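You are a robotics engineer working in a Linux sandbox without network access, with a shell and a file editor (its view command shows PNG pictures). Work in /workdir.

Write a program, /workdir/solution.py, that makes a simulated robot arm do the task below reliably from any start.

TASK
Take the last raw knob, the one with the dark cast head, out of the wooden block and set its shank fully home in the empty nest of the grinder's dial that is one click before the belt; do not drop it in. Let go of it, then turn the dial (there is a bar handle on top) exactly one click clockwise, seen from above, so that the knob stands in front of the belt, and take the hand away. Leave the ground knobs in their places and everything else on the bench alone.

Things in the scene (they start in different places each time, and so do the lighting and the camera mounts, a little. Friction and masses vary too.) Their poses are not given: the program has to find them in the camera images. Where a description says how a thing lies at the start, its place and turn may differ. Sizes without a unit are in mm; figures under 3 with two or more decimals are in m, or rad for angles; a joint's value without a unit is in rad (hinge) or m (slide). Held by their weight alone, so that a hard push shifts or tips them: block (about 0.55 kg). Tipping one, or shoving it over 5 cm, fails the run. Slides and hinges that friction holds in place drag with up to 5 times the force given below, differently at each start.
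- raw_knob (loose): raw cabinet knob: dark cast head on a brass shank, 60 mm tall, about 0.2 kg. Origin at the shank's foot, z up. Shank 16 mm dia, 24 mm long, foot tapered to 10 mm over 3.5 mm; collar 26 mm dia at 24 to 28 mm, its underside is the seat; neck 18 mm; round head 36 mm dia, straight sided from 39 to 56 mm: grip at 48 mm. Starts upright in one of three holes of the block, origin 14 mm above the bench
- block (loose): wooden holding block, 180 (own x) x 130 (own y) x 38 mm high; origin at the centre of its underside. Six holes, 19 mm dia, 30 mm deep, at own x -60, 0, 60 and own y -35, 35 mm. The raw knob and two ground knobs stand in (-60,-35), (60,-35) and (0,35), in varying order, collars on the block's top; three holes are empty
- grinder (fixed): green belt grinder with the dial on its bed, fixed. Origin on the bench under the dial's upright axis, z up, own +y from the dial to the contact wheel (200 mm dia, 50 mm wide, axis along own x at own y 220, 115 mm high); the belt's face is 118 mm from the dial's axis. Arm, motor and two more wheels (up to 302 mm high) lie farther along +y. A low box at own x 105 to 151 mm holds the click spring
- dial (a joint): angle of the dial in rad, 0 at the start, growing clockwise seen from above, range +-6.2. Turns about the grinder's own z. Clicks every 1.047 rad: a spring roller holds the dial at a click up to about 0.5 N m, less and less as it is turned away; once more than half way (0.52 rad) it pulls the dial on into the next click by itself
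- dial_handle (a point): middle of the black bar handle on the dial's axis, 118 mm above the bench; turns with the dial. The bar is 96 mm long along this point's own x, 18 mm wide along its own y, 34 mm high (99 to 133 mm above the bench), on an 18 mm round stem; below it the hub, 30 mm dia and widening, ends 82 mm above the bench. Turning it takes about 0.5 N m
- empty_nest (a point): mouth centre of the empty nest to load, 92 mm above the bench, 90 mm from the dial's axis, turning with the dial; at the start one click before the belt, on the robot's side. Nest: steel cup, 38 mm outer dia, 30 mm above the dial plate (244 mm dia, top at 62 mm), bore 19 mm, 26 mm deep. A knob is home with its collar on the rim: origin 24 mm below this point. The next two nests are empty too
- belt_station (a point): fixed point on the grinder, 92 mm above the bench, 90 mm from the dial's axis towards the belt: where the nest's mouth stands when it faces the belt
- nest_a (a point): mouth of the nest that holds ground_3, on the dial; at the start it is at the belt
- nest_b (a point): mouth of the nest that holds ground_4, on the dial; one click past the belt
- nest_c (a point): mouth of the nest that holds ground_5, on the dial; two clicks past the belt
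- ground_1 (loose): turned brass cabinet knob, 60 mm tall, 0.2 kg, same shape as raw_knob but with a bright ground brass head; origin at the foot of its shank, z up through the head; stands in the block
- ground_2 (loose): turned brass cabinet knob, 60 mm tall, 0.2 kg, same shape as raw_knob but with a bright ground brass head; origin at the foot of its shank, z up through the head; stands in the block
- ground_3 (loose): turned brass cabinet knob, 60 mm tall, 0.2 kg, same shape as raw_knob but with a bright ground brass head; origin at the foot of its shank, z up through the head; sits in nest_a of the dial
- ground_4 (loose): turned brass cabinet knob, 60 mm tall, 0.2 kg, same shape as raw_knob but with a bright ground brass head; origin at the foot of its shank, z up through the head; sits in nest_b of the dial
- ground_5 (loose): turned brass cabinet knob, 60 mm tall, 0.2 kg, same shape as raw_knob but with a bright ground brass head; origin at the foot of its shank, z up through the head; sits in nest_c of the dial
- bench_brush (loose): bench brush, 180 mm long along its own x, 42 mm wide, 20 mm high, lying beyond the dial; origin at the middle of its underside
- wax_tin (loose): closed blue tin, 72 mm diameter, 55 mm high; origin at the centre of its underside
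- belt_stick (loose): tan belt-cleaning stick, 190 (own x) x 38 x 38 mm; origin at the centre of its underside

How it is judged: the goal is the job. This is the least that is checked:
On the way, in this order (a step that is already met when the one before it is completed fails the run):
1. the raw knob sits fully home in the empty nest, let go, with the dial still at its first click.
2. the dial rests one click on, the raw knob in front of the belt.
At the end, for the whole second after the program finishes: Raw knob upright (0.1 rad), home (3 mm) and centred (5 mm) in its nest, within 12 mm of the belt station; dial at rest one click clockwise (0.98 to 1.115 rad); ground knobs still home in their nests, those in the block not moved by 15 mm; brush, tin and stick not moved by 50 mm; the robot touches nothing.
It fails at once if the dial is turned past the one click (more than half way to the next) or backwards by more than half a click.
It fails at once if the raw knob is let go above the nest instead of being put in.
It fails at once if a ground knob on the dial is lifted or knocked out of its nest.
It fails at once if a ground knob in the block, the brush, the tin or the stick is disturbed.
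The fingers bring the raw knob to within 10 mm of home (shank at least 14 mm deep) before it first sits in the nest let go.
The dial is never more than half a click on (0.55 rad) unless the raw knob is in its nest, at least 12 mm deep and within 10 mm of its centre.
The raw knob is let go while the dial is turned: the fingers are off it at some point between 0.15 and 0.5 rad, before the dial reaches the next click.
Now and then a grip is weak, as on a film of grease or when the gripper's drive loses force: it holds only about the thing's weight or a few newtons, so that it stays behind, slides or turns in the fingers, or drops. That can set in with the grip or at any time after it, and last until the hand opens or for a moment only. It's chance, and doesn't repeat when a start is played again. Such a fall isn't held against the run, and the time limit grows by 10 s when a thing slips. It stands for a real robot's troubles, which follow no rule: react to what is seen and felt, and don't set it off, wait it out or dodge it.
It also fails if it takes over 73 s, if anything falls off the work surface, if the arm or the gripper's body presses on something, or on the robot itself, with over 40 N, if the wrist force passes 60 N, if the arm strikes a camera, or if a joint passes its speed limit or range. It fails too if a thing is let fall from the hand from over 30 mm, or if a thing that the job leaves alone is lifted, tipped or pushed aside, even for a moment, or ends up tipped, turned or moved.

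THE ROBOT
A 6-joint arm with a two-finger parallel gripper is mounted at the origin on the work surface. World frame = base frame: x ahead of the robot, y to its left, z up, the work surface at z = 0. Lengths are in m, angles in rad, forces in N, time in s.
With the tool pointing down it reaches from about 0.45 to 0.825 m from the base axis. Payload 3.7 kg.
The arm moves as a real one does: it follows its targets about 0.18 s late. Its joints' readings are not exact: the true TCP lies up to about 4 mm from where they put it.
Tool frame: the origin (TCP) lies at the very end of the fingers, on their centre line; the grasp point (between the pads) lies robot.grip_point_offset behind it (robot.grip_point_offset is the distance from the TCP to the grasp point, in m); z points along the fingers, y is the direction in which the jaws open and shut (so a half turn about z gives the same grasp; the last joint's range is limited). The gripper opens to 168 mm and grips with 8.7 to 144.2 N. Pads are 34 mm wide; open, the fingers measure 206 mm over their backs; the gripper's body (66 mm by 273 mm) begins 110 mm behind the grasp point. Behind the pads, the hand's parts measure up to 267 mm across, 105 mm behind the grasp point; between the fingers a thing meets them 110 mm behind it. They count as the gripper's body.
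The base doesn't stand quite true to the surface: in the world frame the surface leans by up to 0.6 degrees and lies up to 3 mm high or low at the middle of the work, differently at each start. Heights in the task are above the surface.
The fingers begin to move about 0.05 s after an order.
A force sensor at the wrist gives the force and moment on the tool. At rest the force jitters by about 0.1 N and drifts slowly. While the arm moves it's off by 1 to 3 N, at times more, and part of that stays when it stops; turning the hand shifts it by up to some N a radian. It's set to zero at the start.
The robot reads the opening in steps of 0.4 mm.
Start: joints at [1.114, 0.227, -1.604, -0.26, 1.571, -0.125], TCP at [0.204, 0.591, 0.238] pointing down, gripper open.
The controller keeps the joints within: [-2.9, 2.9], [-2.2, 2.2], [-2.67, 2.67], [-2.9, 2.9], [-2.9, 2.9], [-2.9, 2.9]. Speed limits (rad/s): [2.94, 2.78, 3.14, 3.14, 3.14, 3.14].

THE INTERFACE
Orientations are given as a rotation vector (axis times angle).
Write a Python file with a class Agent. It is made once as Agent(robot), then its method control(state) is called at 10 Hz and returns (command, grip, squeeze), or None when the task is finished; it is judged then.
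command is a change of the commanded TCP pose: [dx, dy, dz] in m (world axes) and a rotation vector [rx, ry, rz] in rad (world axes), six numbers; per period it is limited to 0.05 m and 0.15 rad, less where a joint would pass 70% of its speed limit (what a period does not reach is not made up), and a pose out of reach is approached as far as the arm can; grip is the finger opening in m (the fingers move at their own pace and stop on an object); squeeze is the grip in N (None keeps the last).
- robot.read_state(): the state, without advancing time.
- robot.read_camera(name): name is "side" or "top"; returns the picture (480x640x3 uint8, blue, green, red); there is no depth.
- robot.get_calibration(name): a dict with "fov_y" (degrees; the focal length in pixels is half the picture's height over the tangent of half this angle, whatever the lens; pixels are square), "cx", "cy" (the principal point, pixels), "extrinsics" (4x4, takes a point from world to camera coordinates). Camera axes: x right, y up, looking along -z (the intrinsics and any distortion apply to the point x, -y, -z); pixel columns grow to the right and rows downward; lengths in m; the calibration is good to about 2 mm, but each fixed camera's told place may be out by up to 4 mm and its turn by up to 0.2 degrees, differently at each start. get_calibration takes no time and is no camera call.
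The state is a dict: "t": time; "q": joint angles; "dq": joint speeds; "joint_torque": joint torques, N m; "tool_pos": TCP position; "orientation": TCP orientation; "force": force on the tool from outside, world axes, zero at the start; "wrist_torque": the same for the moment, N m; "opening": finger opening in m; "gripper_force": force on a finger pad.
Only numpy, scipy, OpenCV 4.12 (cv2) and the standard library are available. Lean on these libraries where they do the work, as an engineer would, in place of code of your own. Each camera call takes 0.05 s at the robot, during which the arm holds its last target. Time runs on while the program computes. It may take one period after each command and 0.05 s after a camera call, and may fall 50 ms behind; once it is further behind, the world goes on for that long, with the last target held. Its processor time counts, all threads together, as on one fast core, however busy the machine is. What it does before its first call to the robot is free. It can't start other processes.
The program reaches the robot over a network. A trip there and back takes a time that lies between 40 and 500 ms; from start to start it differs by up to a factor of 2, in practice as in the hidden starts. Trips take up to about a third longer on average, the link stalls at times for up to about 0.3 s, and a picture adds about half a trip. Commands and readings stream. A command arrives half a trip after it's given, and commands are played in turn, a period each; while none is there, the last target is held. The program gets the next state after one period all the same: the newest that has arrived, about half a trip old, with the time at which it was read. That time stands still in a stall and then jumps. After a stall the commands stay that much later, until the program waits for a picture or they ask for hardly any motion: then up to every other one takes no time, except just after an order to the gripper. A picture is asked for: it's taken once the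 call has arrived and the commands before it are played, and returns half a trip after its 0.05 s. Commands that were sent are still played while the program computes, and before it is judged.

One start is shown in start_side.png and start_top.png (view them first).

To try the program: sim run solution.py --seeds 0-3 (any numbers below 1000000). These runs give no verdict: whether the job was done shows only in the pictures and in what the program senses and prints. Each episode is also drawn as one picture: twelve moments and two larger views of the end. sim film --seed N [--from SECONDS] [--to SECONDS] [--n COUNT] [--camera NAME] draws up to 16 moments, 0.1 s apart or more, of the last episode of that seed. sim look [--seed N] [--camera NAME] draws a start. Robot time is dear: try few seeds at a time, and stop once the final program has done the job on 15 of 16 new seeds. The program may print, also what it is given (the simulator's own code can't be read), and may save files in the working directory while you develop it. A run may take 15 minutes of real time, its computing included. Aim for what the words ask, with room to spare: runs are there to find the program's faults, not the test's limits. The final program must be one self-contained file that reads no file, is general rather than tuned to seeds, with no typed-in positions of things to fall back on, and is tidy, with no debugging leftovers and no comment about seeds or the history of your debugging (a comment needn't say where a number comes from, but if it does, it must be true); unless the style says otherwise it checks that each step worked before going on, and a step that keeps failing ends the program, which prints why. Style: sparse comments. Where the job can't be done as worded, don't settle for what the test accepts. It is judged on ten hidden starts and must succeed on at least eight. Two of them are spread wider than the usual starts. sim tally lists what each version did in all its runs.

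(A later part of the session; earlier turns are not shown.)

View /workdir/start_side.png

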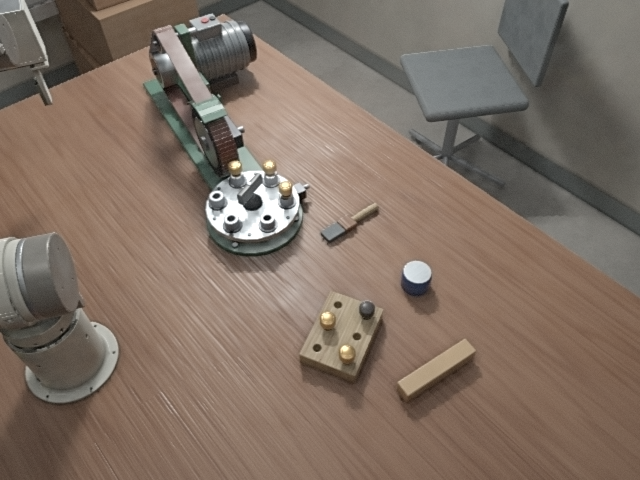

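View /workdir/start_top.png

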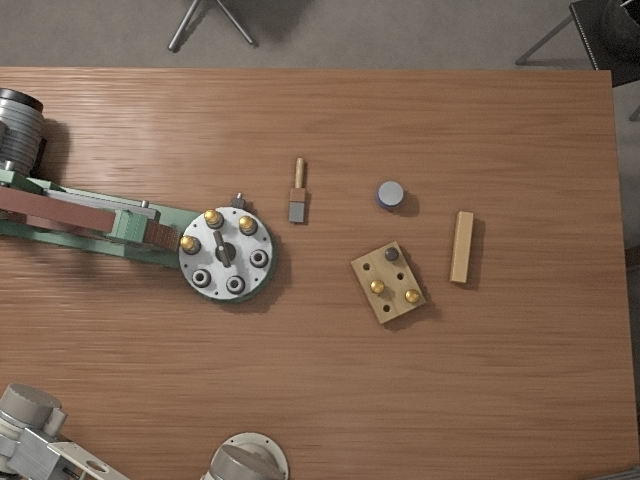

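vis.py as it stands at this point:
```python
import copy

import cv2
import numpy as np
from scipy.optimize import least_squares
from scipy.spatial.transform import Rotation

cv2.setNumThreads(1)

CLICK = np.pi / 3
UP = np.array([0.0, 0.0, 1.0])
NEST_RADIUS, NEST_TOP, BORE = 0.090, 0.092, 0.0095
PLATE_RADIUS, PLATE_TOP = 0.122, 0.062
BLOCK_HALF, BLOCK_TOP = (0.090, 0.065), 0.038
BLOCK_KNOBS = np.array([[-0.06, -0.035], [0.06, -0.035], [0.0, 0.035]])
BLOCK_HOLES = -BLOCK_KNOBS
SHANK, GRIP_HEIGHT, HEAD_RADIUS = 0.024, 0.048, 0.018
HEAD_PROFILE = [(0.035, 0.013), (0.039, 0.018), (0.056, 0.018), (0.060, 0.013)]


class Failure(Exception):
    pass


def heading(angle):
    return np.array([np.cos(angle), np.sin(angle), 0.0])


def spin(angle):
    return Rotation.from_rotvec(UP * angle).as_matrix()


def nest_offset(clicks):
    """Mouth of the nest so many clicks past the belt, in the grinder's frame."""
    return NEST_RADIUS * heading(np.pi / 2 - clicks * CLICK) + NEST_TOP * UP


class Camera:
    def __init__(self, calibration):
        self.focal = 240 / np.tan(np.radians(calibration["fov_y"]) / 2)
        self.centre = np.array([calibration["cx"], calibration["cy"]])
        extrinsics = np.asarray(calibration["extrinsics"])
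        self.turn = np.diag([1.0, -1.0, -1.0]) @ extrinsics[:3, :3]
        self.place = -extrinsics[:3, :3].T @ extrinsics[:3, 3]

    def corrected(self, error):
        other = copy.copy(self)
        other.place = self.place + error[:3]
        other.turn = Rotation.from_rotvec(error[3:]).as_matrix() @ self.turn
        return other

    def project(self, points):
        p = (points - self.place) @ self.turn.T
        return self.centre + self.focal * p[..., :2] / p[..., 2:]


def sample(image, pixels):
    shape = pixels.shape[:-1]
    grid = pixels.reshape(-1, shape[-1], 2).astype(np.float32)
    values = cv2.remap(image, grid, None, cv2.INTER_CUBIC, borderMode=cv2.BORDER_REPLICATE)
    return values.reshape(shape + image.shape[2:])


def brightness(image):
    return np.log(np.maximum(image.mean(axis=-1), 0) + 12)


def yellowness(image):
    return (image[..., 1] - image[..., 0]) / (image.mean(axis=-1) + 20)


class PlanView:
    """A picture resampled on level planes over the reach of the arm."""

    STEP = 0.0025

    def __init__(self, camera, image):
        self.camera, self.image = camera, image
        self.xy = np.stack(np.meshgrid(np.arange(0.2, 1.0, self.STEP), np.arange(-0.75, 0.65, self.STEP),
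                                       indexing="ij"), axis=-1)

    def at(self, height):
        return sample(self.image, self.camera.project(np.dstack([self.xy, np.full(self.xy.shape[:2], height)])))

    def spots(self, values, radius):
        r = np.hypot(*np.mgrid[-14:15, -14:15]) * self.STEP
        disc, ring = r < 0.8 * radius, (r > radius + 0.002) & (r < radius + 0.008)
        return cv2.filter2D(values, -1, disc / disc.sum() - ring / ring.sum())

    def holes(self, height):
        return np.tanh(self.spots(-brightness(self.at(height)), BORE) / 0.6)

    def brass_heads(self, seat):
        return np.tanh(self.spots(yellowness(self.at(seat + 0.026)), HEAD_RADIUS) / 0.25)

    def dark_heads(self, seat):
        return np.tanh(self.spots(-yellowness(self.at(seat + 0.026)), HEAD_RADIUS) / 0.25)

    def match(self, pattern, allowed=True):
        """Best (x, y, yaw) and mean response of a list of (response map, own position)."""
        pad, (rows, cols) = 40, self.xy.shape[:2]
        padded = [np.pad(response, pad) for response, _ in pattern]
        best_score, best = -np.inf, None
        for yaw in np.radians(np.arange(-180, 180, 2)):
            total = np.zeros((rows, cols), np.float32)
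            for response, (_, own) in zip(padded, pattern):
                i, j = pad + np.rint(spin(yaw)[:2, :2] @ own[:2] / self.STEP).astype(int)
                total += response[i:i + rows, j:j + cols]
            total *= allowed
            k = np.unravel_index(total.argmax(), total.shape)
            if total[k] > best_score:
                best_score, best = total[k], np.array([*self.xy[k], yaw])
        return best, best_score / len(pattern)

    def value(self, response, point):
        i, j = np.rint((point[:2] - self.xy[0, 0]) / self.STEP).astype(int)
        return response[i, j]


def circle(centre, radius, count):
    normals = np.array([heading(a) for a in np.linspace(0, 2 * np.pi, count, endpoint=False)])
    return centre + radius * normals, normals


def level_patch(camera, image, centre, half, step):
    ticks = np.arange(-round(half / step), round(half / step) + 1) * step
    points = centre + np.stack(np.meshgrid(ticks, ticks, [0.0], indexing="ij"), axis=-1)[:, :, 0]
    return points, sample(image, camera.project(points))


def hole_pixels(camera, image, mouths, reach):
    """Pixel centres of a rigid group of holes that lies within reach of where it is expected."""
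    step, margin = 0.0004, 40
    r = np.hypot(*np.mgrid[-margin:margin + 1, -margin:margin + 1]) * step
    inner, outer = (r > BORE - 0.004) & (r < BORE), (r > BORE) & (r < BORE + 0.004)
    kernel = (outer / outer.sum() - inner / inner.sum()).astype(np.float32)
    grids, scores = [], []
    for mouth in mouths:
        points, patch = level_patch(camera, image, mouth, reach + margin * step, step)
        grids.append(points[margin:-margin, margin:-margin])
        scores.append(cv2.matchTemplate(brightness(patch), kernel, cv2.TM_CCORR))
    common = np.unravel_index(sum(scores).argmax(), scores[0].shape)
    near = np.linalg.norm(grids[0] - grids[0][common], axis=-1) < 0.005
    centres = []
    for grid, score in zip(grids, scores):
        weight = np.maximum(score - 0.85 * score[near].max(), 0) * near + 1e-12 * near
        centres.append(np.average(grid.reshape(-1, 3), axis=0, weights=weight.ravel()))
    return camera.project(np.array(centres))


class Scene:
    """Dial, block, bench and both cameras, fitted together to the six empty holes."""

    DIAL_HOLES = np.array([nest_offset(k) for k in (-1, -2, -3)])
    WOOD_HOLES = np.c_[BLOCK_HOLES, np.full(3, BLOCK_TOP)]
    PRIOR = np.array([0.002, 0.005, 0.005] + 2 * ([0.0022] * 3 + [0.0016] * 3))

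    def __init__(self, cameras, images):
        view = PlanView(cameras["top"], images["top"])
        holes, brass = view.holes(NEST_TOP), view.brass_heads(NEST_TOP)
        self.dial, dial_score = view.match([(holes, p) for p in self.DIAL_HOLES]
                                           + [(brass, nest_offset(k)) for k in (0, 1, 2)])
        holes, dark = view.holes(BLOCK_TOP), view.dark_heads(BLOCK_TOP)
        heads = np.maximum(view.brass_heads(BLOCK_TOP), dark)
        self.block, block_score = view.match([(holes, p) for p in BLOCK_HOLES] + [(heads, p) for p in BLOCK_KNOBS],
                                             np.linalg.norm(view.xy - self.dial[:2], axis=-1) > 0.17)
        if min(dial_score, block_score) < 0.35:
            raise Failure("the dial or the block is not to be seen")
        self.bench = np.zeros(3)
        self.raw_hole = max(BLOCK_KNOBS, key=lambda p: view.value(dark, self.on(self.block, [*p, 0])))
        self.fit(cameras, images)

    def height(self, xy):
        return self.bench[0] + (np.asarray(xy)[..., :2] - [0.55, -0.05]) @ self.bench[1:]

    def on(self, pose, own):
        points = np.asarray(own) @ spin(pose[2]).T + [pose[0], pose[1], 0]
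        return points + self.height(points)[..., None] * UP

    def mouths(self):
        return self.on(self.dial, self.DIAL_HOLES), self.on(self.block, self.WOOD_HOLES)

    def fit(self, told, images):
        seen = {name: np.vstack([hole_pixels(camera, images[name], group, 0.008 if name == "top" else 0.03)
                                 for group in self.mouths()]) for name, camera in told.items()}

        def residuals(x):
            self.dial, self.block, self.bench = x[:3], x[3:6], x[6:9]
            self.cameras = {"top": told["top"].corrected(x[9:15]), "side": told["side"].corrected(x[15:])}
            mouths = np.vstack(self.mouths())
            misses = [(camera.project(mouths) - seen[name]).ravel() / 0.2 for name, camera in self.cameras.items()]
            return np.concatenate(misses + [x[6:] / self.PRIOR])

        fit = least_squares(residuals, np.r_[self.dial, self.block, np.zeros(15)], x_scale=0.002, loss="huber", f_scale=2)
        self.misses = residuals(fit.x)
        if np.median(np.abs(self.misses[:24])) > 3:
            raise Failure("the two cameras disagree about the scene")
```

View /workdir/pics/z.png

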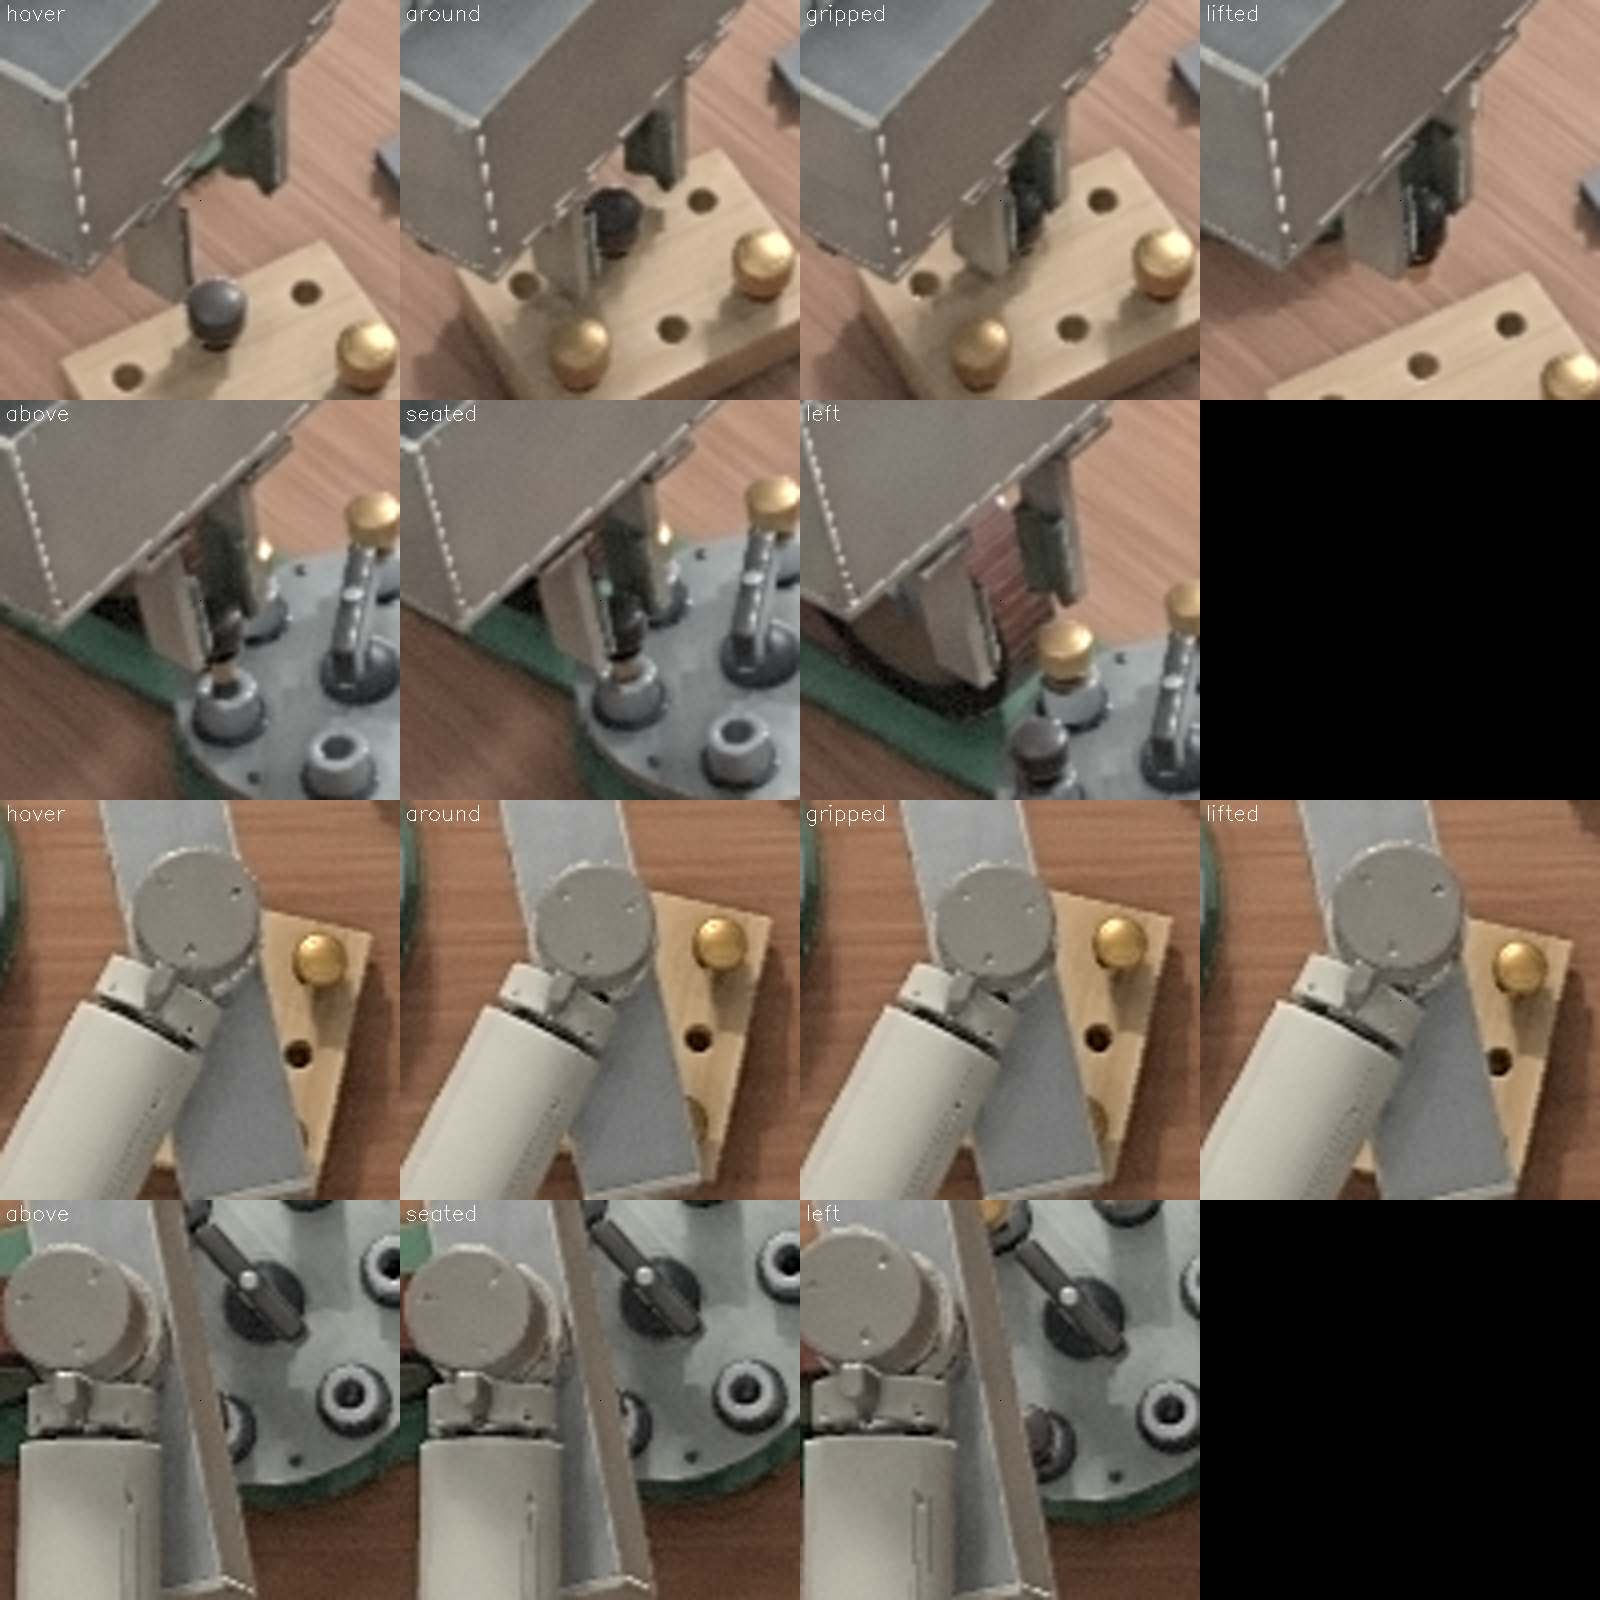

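```bash
cd /workdir; cat > ctl.py <<'E'


def tool_down(jaw_angle):
    """Tool pointing down, its jaws opening along the given world heading."""
    return Rotation.from_rotvec(UP * (jaw_angle + np.pi / 2)) * Rotation.from_rotvec([np.pi, 0, 0])


def eased(count):
    return 0.5 - 0.5 * np.cos(np.pi * np.arange(1, count + 1) / count)


def shrink(vector, dead):
    size = np.linalg.norm(vector)
    return vector * max(size - dead, 0) / max(size, 1e-9)


class Arm:
    """Motion primitives: generators that yield once per control period after setting the target."""

    def __init__(self, state):
        self.state, self.fresh = state, True
        self.pos, self.rot = self.tcp.copy(), Rotation.from_rotvec(state["orientation"])
        self.sent = self.pos.copy(), self.rot
        self.grip, self.squeeze = state["opening"], LIGHT_GRIP
        self.zero = np.zeros(6)

    @property
    def tcp(self):
        return np.asarray(self.state["tool_pos"])

    @property
    def opening(self):
        return self.state["opening"]

    @property
    def wrench(self):
        return np.r_[self.state["force"], self.state["wrist_torque"]] - self.zero

    def sense(self, state):
        self.fresh = state["t"] > self.state["t"]
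        self.state = state

    def command(self):
        step = np.r_[self.pos - self.sent[0], (self.rot * self.sent[1].inv()).as_rotvec()]
        self.sent = self.pos.copy(), self.rot
        return step, self.grip, self.squeeze

    def wait(self, readings):
        while readings:
            yield
            readings -= self.fresh

    def tare(self):
        samples = []
        for _ in range(2):
            yield from self.wait(1)
            samples.append(self.wrench + self.zero)
        self.zero = np.mean(samples, axis=0)

    def settle(self):
        for count in range(25):
            before = self.tcp
            yield from self.wait(1)
            still = np.linalg.norm(self.tcp - before) < 0.0005 and np.abs(self.state["dq"]).max() < 0.02
            if still and count >= 2 and (np.linalg.norm(self.tcp - self.pos) < 0.003 or count >= 9):
                return

    def move(self, *points, rot=None, speed=0.3, accel=0.5):
        """Smooth path through the points, turning to rot on the way."""
        knots = np.array([self.pos, *points])
        lengths = np.r_[0, np.cumsum(np.linalg.norm(np.diff(knots, axis=0), axis=1) + 1e-6)]
        path = PchipInterpolator(lengths / lengths[-1], knots)
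        start = self.rot
        turn = np.zeros(3) if rot is None else (rot * start.inv()).as_rotvec()
        duration = max(np.pi / 2 * lengths[-1] / speed, np.pi * np.sqrt(lengths[-1] / 2 / accel),
                       np.pi / 2 * np.linalg.norm(turn) / 1.0, 0.2)
        for u in eased(int(np.ceil(duration / PERIOD))):
            self.pos, self.rot = path(u), Rotation.from_rotvec(turn * u) * start
            yield

    def go(self, *points, **how):
        """Move, come to rest, and make up for whatever the controller left out."""
        yield from self.move(*points, **how)
        for _ in range(3):
            yield from self.settle()
            reached = Rotation.from_rotvec(self.state["orientation"])
            if np.linalg.norm(self.tcp - self.pos) < 0.004 and (reached * self.rot.inv()).magnitude() < 0.02:
                return
            goal, rot = self.pos, self.rot
            self.pos, self.rot = self.tcp.copy(), reached
            self.sent = self.pos.copy(), self.rot
            yield from self.move(goal, rot=rot, speed=0.1)
        raise Failure("the arm does not reach its target")

    def open(self, width):
        self.grip = width
        for _ in range(20):
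            yield from self.wait(1)
            if abs(self.opening - width) < 0.003:
                return
        raise Failure("the fingers do not open")

    def feel(self, width):
        """Close slowly until a finger touches a thing this wide; gives its offset from the TCP."""
        self.squeeze = LIGHT_GRIP
        yield from self.open(width + 0.022)
        yield from self.tare()
        jaw = self.rot.apply([0, 1, 0])
        lever = np.cross(self.rot.apply([0, 0, 1]), jaw)
        while self.opening > width - 0.003:
            self.grip = max(self.grip - 0.0012, self.opening - 0.004)
            yield from self.wait(1)
            push = self.wrench[3:] @ lever
            if abs(push) > 0.06 or self.state["gripper_force"] > 2:
                gap = max(self.opening + 0.0006 - width, 0)
                self.grip = self.opening + 0.001
                return np.sign(push) * gap / 2 * jaw
        return None

    def clamp(self, width, force):
        self.grip, self.squeeze = width - 0.006, LIGHT_GRIP
        yield from self.wait(3)
        self.grip, self.squeeze = 0.0, force
        yield from self.wait(3)
        return abs(self.opening - width) < 0.003

    def give_way(self):
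        if self.fresh:
            self.pos = self.pos + np.r_[np.clip(2.5e-5 * shrink(self.wrench[:2], 1.0), -0.0005, 0.0005), 0]


class Agent:
    def __init__(self, robot):
        self.robot, self.arm = robot, None
        self.job = self.run()

    def control(self, state):
        if self.arm is None:
            self.arm = Arm(state)
        self.arm.sense(state)
        try:
            next(self.job)
        except StopIteration:
            return None
        return self.arm.command()

    def picture(self, name):
        return self.robot.read_camera(name).astype(np.float32)

    def run(self):
        try:
            self.survey()
            yield from self.approach()
            yield from self.load()
            yield from self.index()
            print("Done: the raw knob is home and stands in front of the belt.")
        except Failure as why:
            print(f"Stopped: {why}.")

    def survey(self):
        self.start_images = {name: self.picture(name) for name in CAMERAS}
        self.scene = Scene({name: Camera(self.robot.get_calibration(name)) for name in CAMERAS}, self.start_images)
        self.yaw = self.scene.dial[2]
        self.nest = self.scene.on(self.scene.dial, nest_offset(-1))
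        self.offset = np.zeros(3)
        self.reach = GRIP_HEIGHT - self.robot.grip_point_offset

    def approach(self):
        arm, scene = self.arm, self.scene
        above = scene.on(scene.block, [*scene.raw_hole, 0.13])
        first, last = (np.arctan2(p[1], p[0]) for p in (arm.pos, above))
        arm.grip = 0.066
        yield from arm.go(0.58 * heading(first - 0.15) + 0.36 * UP, 0.54 * heading(0.45) + 0.37 * UP,
                          0.54 * heading(0.5 * last + 0.1) + 0.27 * UP, above,
                          rot=tool_down(self.yaw), speed=0.45)

    def load(self):
        arm, scene = self.arm, self.scene
        foot = scene.on(scene.block, [*scene.raw_hole, BLOCK_TOP - SHANK])
        self.tag = "down"
        yield from arm.go(foot + self.reach * UP)
        self.tag = "feel"
        shift = yield from arm.feel(2 * HEAD_RADIUS)
        print("shift", shift)
        self.offset += shift
        yield from arm.move(arm.pos + shift)
        yield from arm.wait(2)
        self.tag = "clamp"
        ok = yield from arm.clamp(2 * HEAD_RADIUS, KNOB_GRIP)
        self.tag = "lift"
        top = self.nest + self.offset + (self.reach + 0.035) * UP
        yield from arm.move(np.r_[arm.pos[:2], top[2]], accel=0.25)
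        self.tag = "carry"
        yield from arm.move(scene.on(scene.dial, [-0.14, -0.09, 0]) * [1, 1, 0] + top[2] * UP, top, accel=0.35)
        yield from arm.go(top - 0.025 * UP)
        self.picture("side")
        if arm.opening < 0.03:
            raise Failure("lost")
        self.tag = "insert"
        yield from arm.tare()
        rim = self.nest[2] + self.reach
        pressed = 0
        while pressed < 4 and arm.tcp[2] > rim - SHANK - 0.008:
            arm.give_way()
            depth, push = rim - arm.tcp[2], arm.wrench[2]
            if arm.fresh:
                pace = 0.001 if 0.007 < depth < 0.016 else 0.0005
                step = np.clip(pace * (1 - push / 8), -0.0005, pace)
                arm.pos[2] = max(arm.pos[2] - step, arm.tcp[2] - 0.001 - 4 * pace)
                pressed = pressed + 1 if push > 6 else 0
            yield
        print("depth", depth, arm.pos - self.nest - self.offset)
        self.picture("side")
        self.tag = "release"
        self.offset[:2] = (arm.pos - self.nest)[:2]
        self.offset[2] = SHANK - depth
        yield from arm.open(0.056)
        yield from arm.move(arm.pos + 0.07 * UP)
        self.picture("side")

    def index(self):
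        arm, scene = self.arm, self.scene
        self.tag = "tohandle"
        handle = scene.on(scene.dial, [0, 0, 0.118 - self.robot.grip_point_offset]) + self.offset * [1, 1, 0]
        start = self.yaw + np.pi / 6 - np.pi / 2
        arm.grip = 0.046
        yield from arm.move(np.r_[handle[:2], arm.pos[2]], rot=tool_down(start))
        self.picture("side")
        yield from arm.go(handle)
        self.tag = "feel2"
        shift = yield from arm.feel(0.018)
        print("shift", shift)
        yield from arm.move(arm.pos + shift)
        yield from arm.wait(2)
        self.tag = "clamp2"
        ok = yield from arm.clamp(0.018, HANDLE_GRIP)
        self.tag = "turn"
        for u in eased(30):
            arm.rot = tool_down(start - u * CLICK)
            arm.give_way()
            yield from arm.wait(1)
        yield from arm.wait(4)
        self.tag = "end"
        yield from arm.open(0.04)
        yield from arm.go(arm.pos + 0.13 * UP)
        self.picture("side")
E
python3 - <<'E'
s=open('/workdir/vis.py').read()
s=s.replace('from scipy.optimize','from scipy.interpolate import PchipInterpolator\nfrom scipy.optimize').replace('CLICK = np.pi / 3\n','PERIOD = 0.1\nCAMERAS = ("top", "side")\nLIGHT_GRIP, KNOB_GRIP, HANDLE_GRIP = 9.0, 40.0, 70.0\nCLICK = np.pi / 3\n')
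open('/workdir/vis.py','w').write(s)
E
cat > wrap.py <<'E'

import pickle, os, time
_Base = Agent
class Agent(_Base):
    tag=''
    def __init__(s,r):
        super().__init__(r); s.log=[]; s.pics=[]
    def picture(s,n):
        im=super().picture(n); s.pics.append((s.where(),n,s.robot.read_state(),im.astype(np.uint8))); return im
    def where(s):
        g=s.job; names=[]
        while g is not None and hasattr(g,'gi_code'):
            names.append(g.gi_code.co_name); g=g.gi_yieldfrom
        return s.tag+':'+'/'.join(names[1:])
    def control(s,st):
        try: out=super().control(st)
        except Exception:
            import traceback; print(traceback.format_exc()); out=None
        a=s.arm
        s.log.append((st,a.pos.copy(),a.grip,s.where(),a.wrench))
        if out is None:
            nm='/workdir/d/r_%d_%d.pkl'%(s.scene.dial[0]*1e3,os.getpid())
            pickle.dump((s.log,s.pics,{n:s.robot.get_calibration(n) for n in CAMERAS}),open(nm,'wb')); print(nm)
        return out
E
cat > a.py <<'E'
import pickle,sys,re,numpy as np
np.set_printoptions(precision=1,suppress=True,linewidth=180,floatmode='fixed')
log,pics,cal=pickle.load(open(sys.argv[1],'rb'))
for i,(st,p,g,tag,w) in enumerate(log):
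    if re.search(sys.argv[2],tag) and i%int((sys.argv+[1])[3])==0: print(tag[-26:],'%.1f'%st['t'],p*1e3,(st['tool_pos']-p)*1e3,w[:3],w[3:]*10,'%.1f %.1f %.1f'%(g*1e3,st['opening']*1e3,st['gripper_force']))
E
cat vis.py ctl.py wrap.py > dev.py; sim run dev.py --seeds 0-3
```

```text
seed 0: ran (38.88 s, 0.39 s of it while the program computed)
  peaks (forces smoothed over 0.04 s; joint_speed as a share of its limit): {'wrist_N': 53.25, 'joint_speed': 0.29}
  printed:
    shift [-2.43951617e-03  5.27993233e-04 -3.05830613e-19]
    depth 0.022619969501063375 [-0.0007485  -0.00132252  0.01241664]
    shift [ 5.98454512e-04 -1.86535069e-03  2.39908308e-19]
    Done: the raw knob is home and stands in front of the belt.
    /workdir/d/r_557_2558.pkl
seed 1: ran (35.3 s, 0.32 s of it while the program computed)
  peaks (forces smoothed over 0.04 s; joint_speed as a share of its limit): {'wrist_N': 42.4, 'joint_speed': 0.34}
  printed:
    shift [-2.99796428e-03 -5.97878919e-04 -3.75906292e-19]
    depth 0.023465676016477158 [-1.80379728e-04 -1.38928063e-05  1.15311068e-02]
    shift [ 2.77279825e-03 -3.15860711e-03  5.14719050e-19]
    Done: the raw knob is home and stands in front of the belt.
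    /workdir/d/r_633_2559.pkl
seed 2: ran (35.94 s, 0.31 s of it while the program computed)
  peaks (forces smoothed over 0.04 s; joint_speed as a share of its limit): {'wrist_N': 50.84, 'joint_speed': 0.28}
  printed:
    shift [-7.05651946e-03  1.27623435e-03 -8.76706109e-19]
    depth 0.021364419363851042 [-2.10236214e-04  2.87542324e-06  1.36537509e-02]
    shift [ 1.86244904e-03 -5.18781530e-03  6.75025316e-19]
    Done: the raw knob is home and stands in front of the belt.
    /workdir/d/r_630_2564.pkl
seed 3: ran (35.97 s, 0.35 s of it while the program computed)
  peaks (forces smoothed over 0.04 s; joint_speed as a share of its limit): {'wrist_N': 35.82, 'joint_speed': 0.31}
  printed:
    shift [-3.05499380e-03 -1.10733378e-04 -3.74579421e-19]
    depth 0.021705897974504687 [ 3.87526281e-05 -4.83419691e-05  1.32999644e-02]
    shift [-6.43091634e-04  1.02613554e-03 -1.48304727e-19]
    Done: the raw knob is home and stands in front of the belt.
    /workdir/d/r_549_2563.pkl
seed 0 drawn, picture: /workdir/pics/film_7_0.png
seed 1 drawn, picture: /workdir/pics/film_7_1.png
seed 2 drawn, picture: /workdir/pics/film_7_2.png
seed 3 drawn, picture: /workdir/pics/film_7_3.png
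4 run
```

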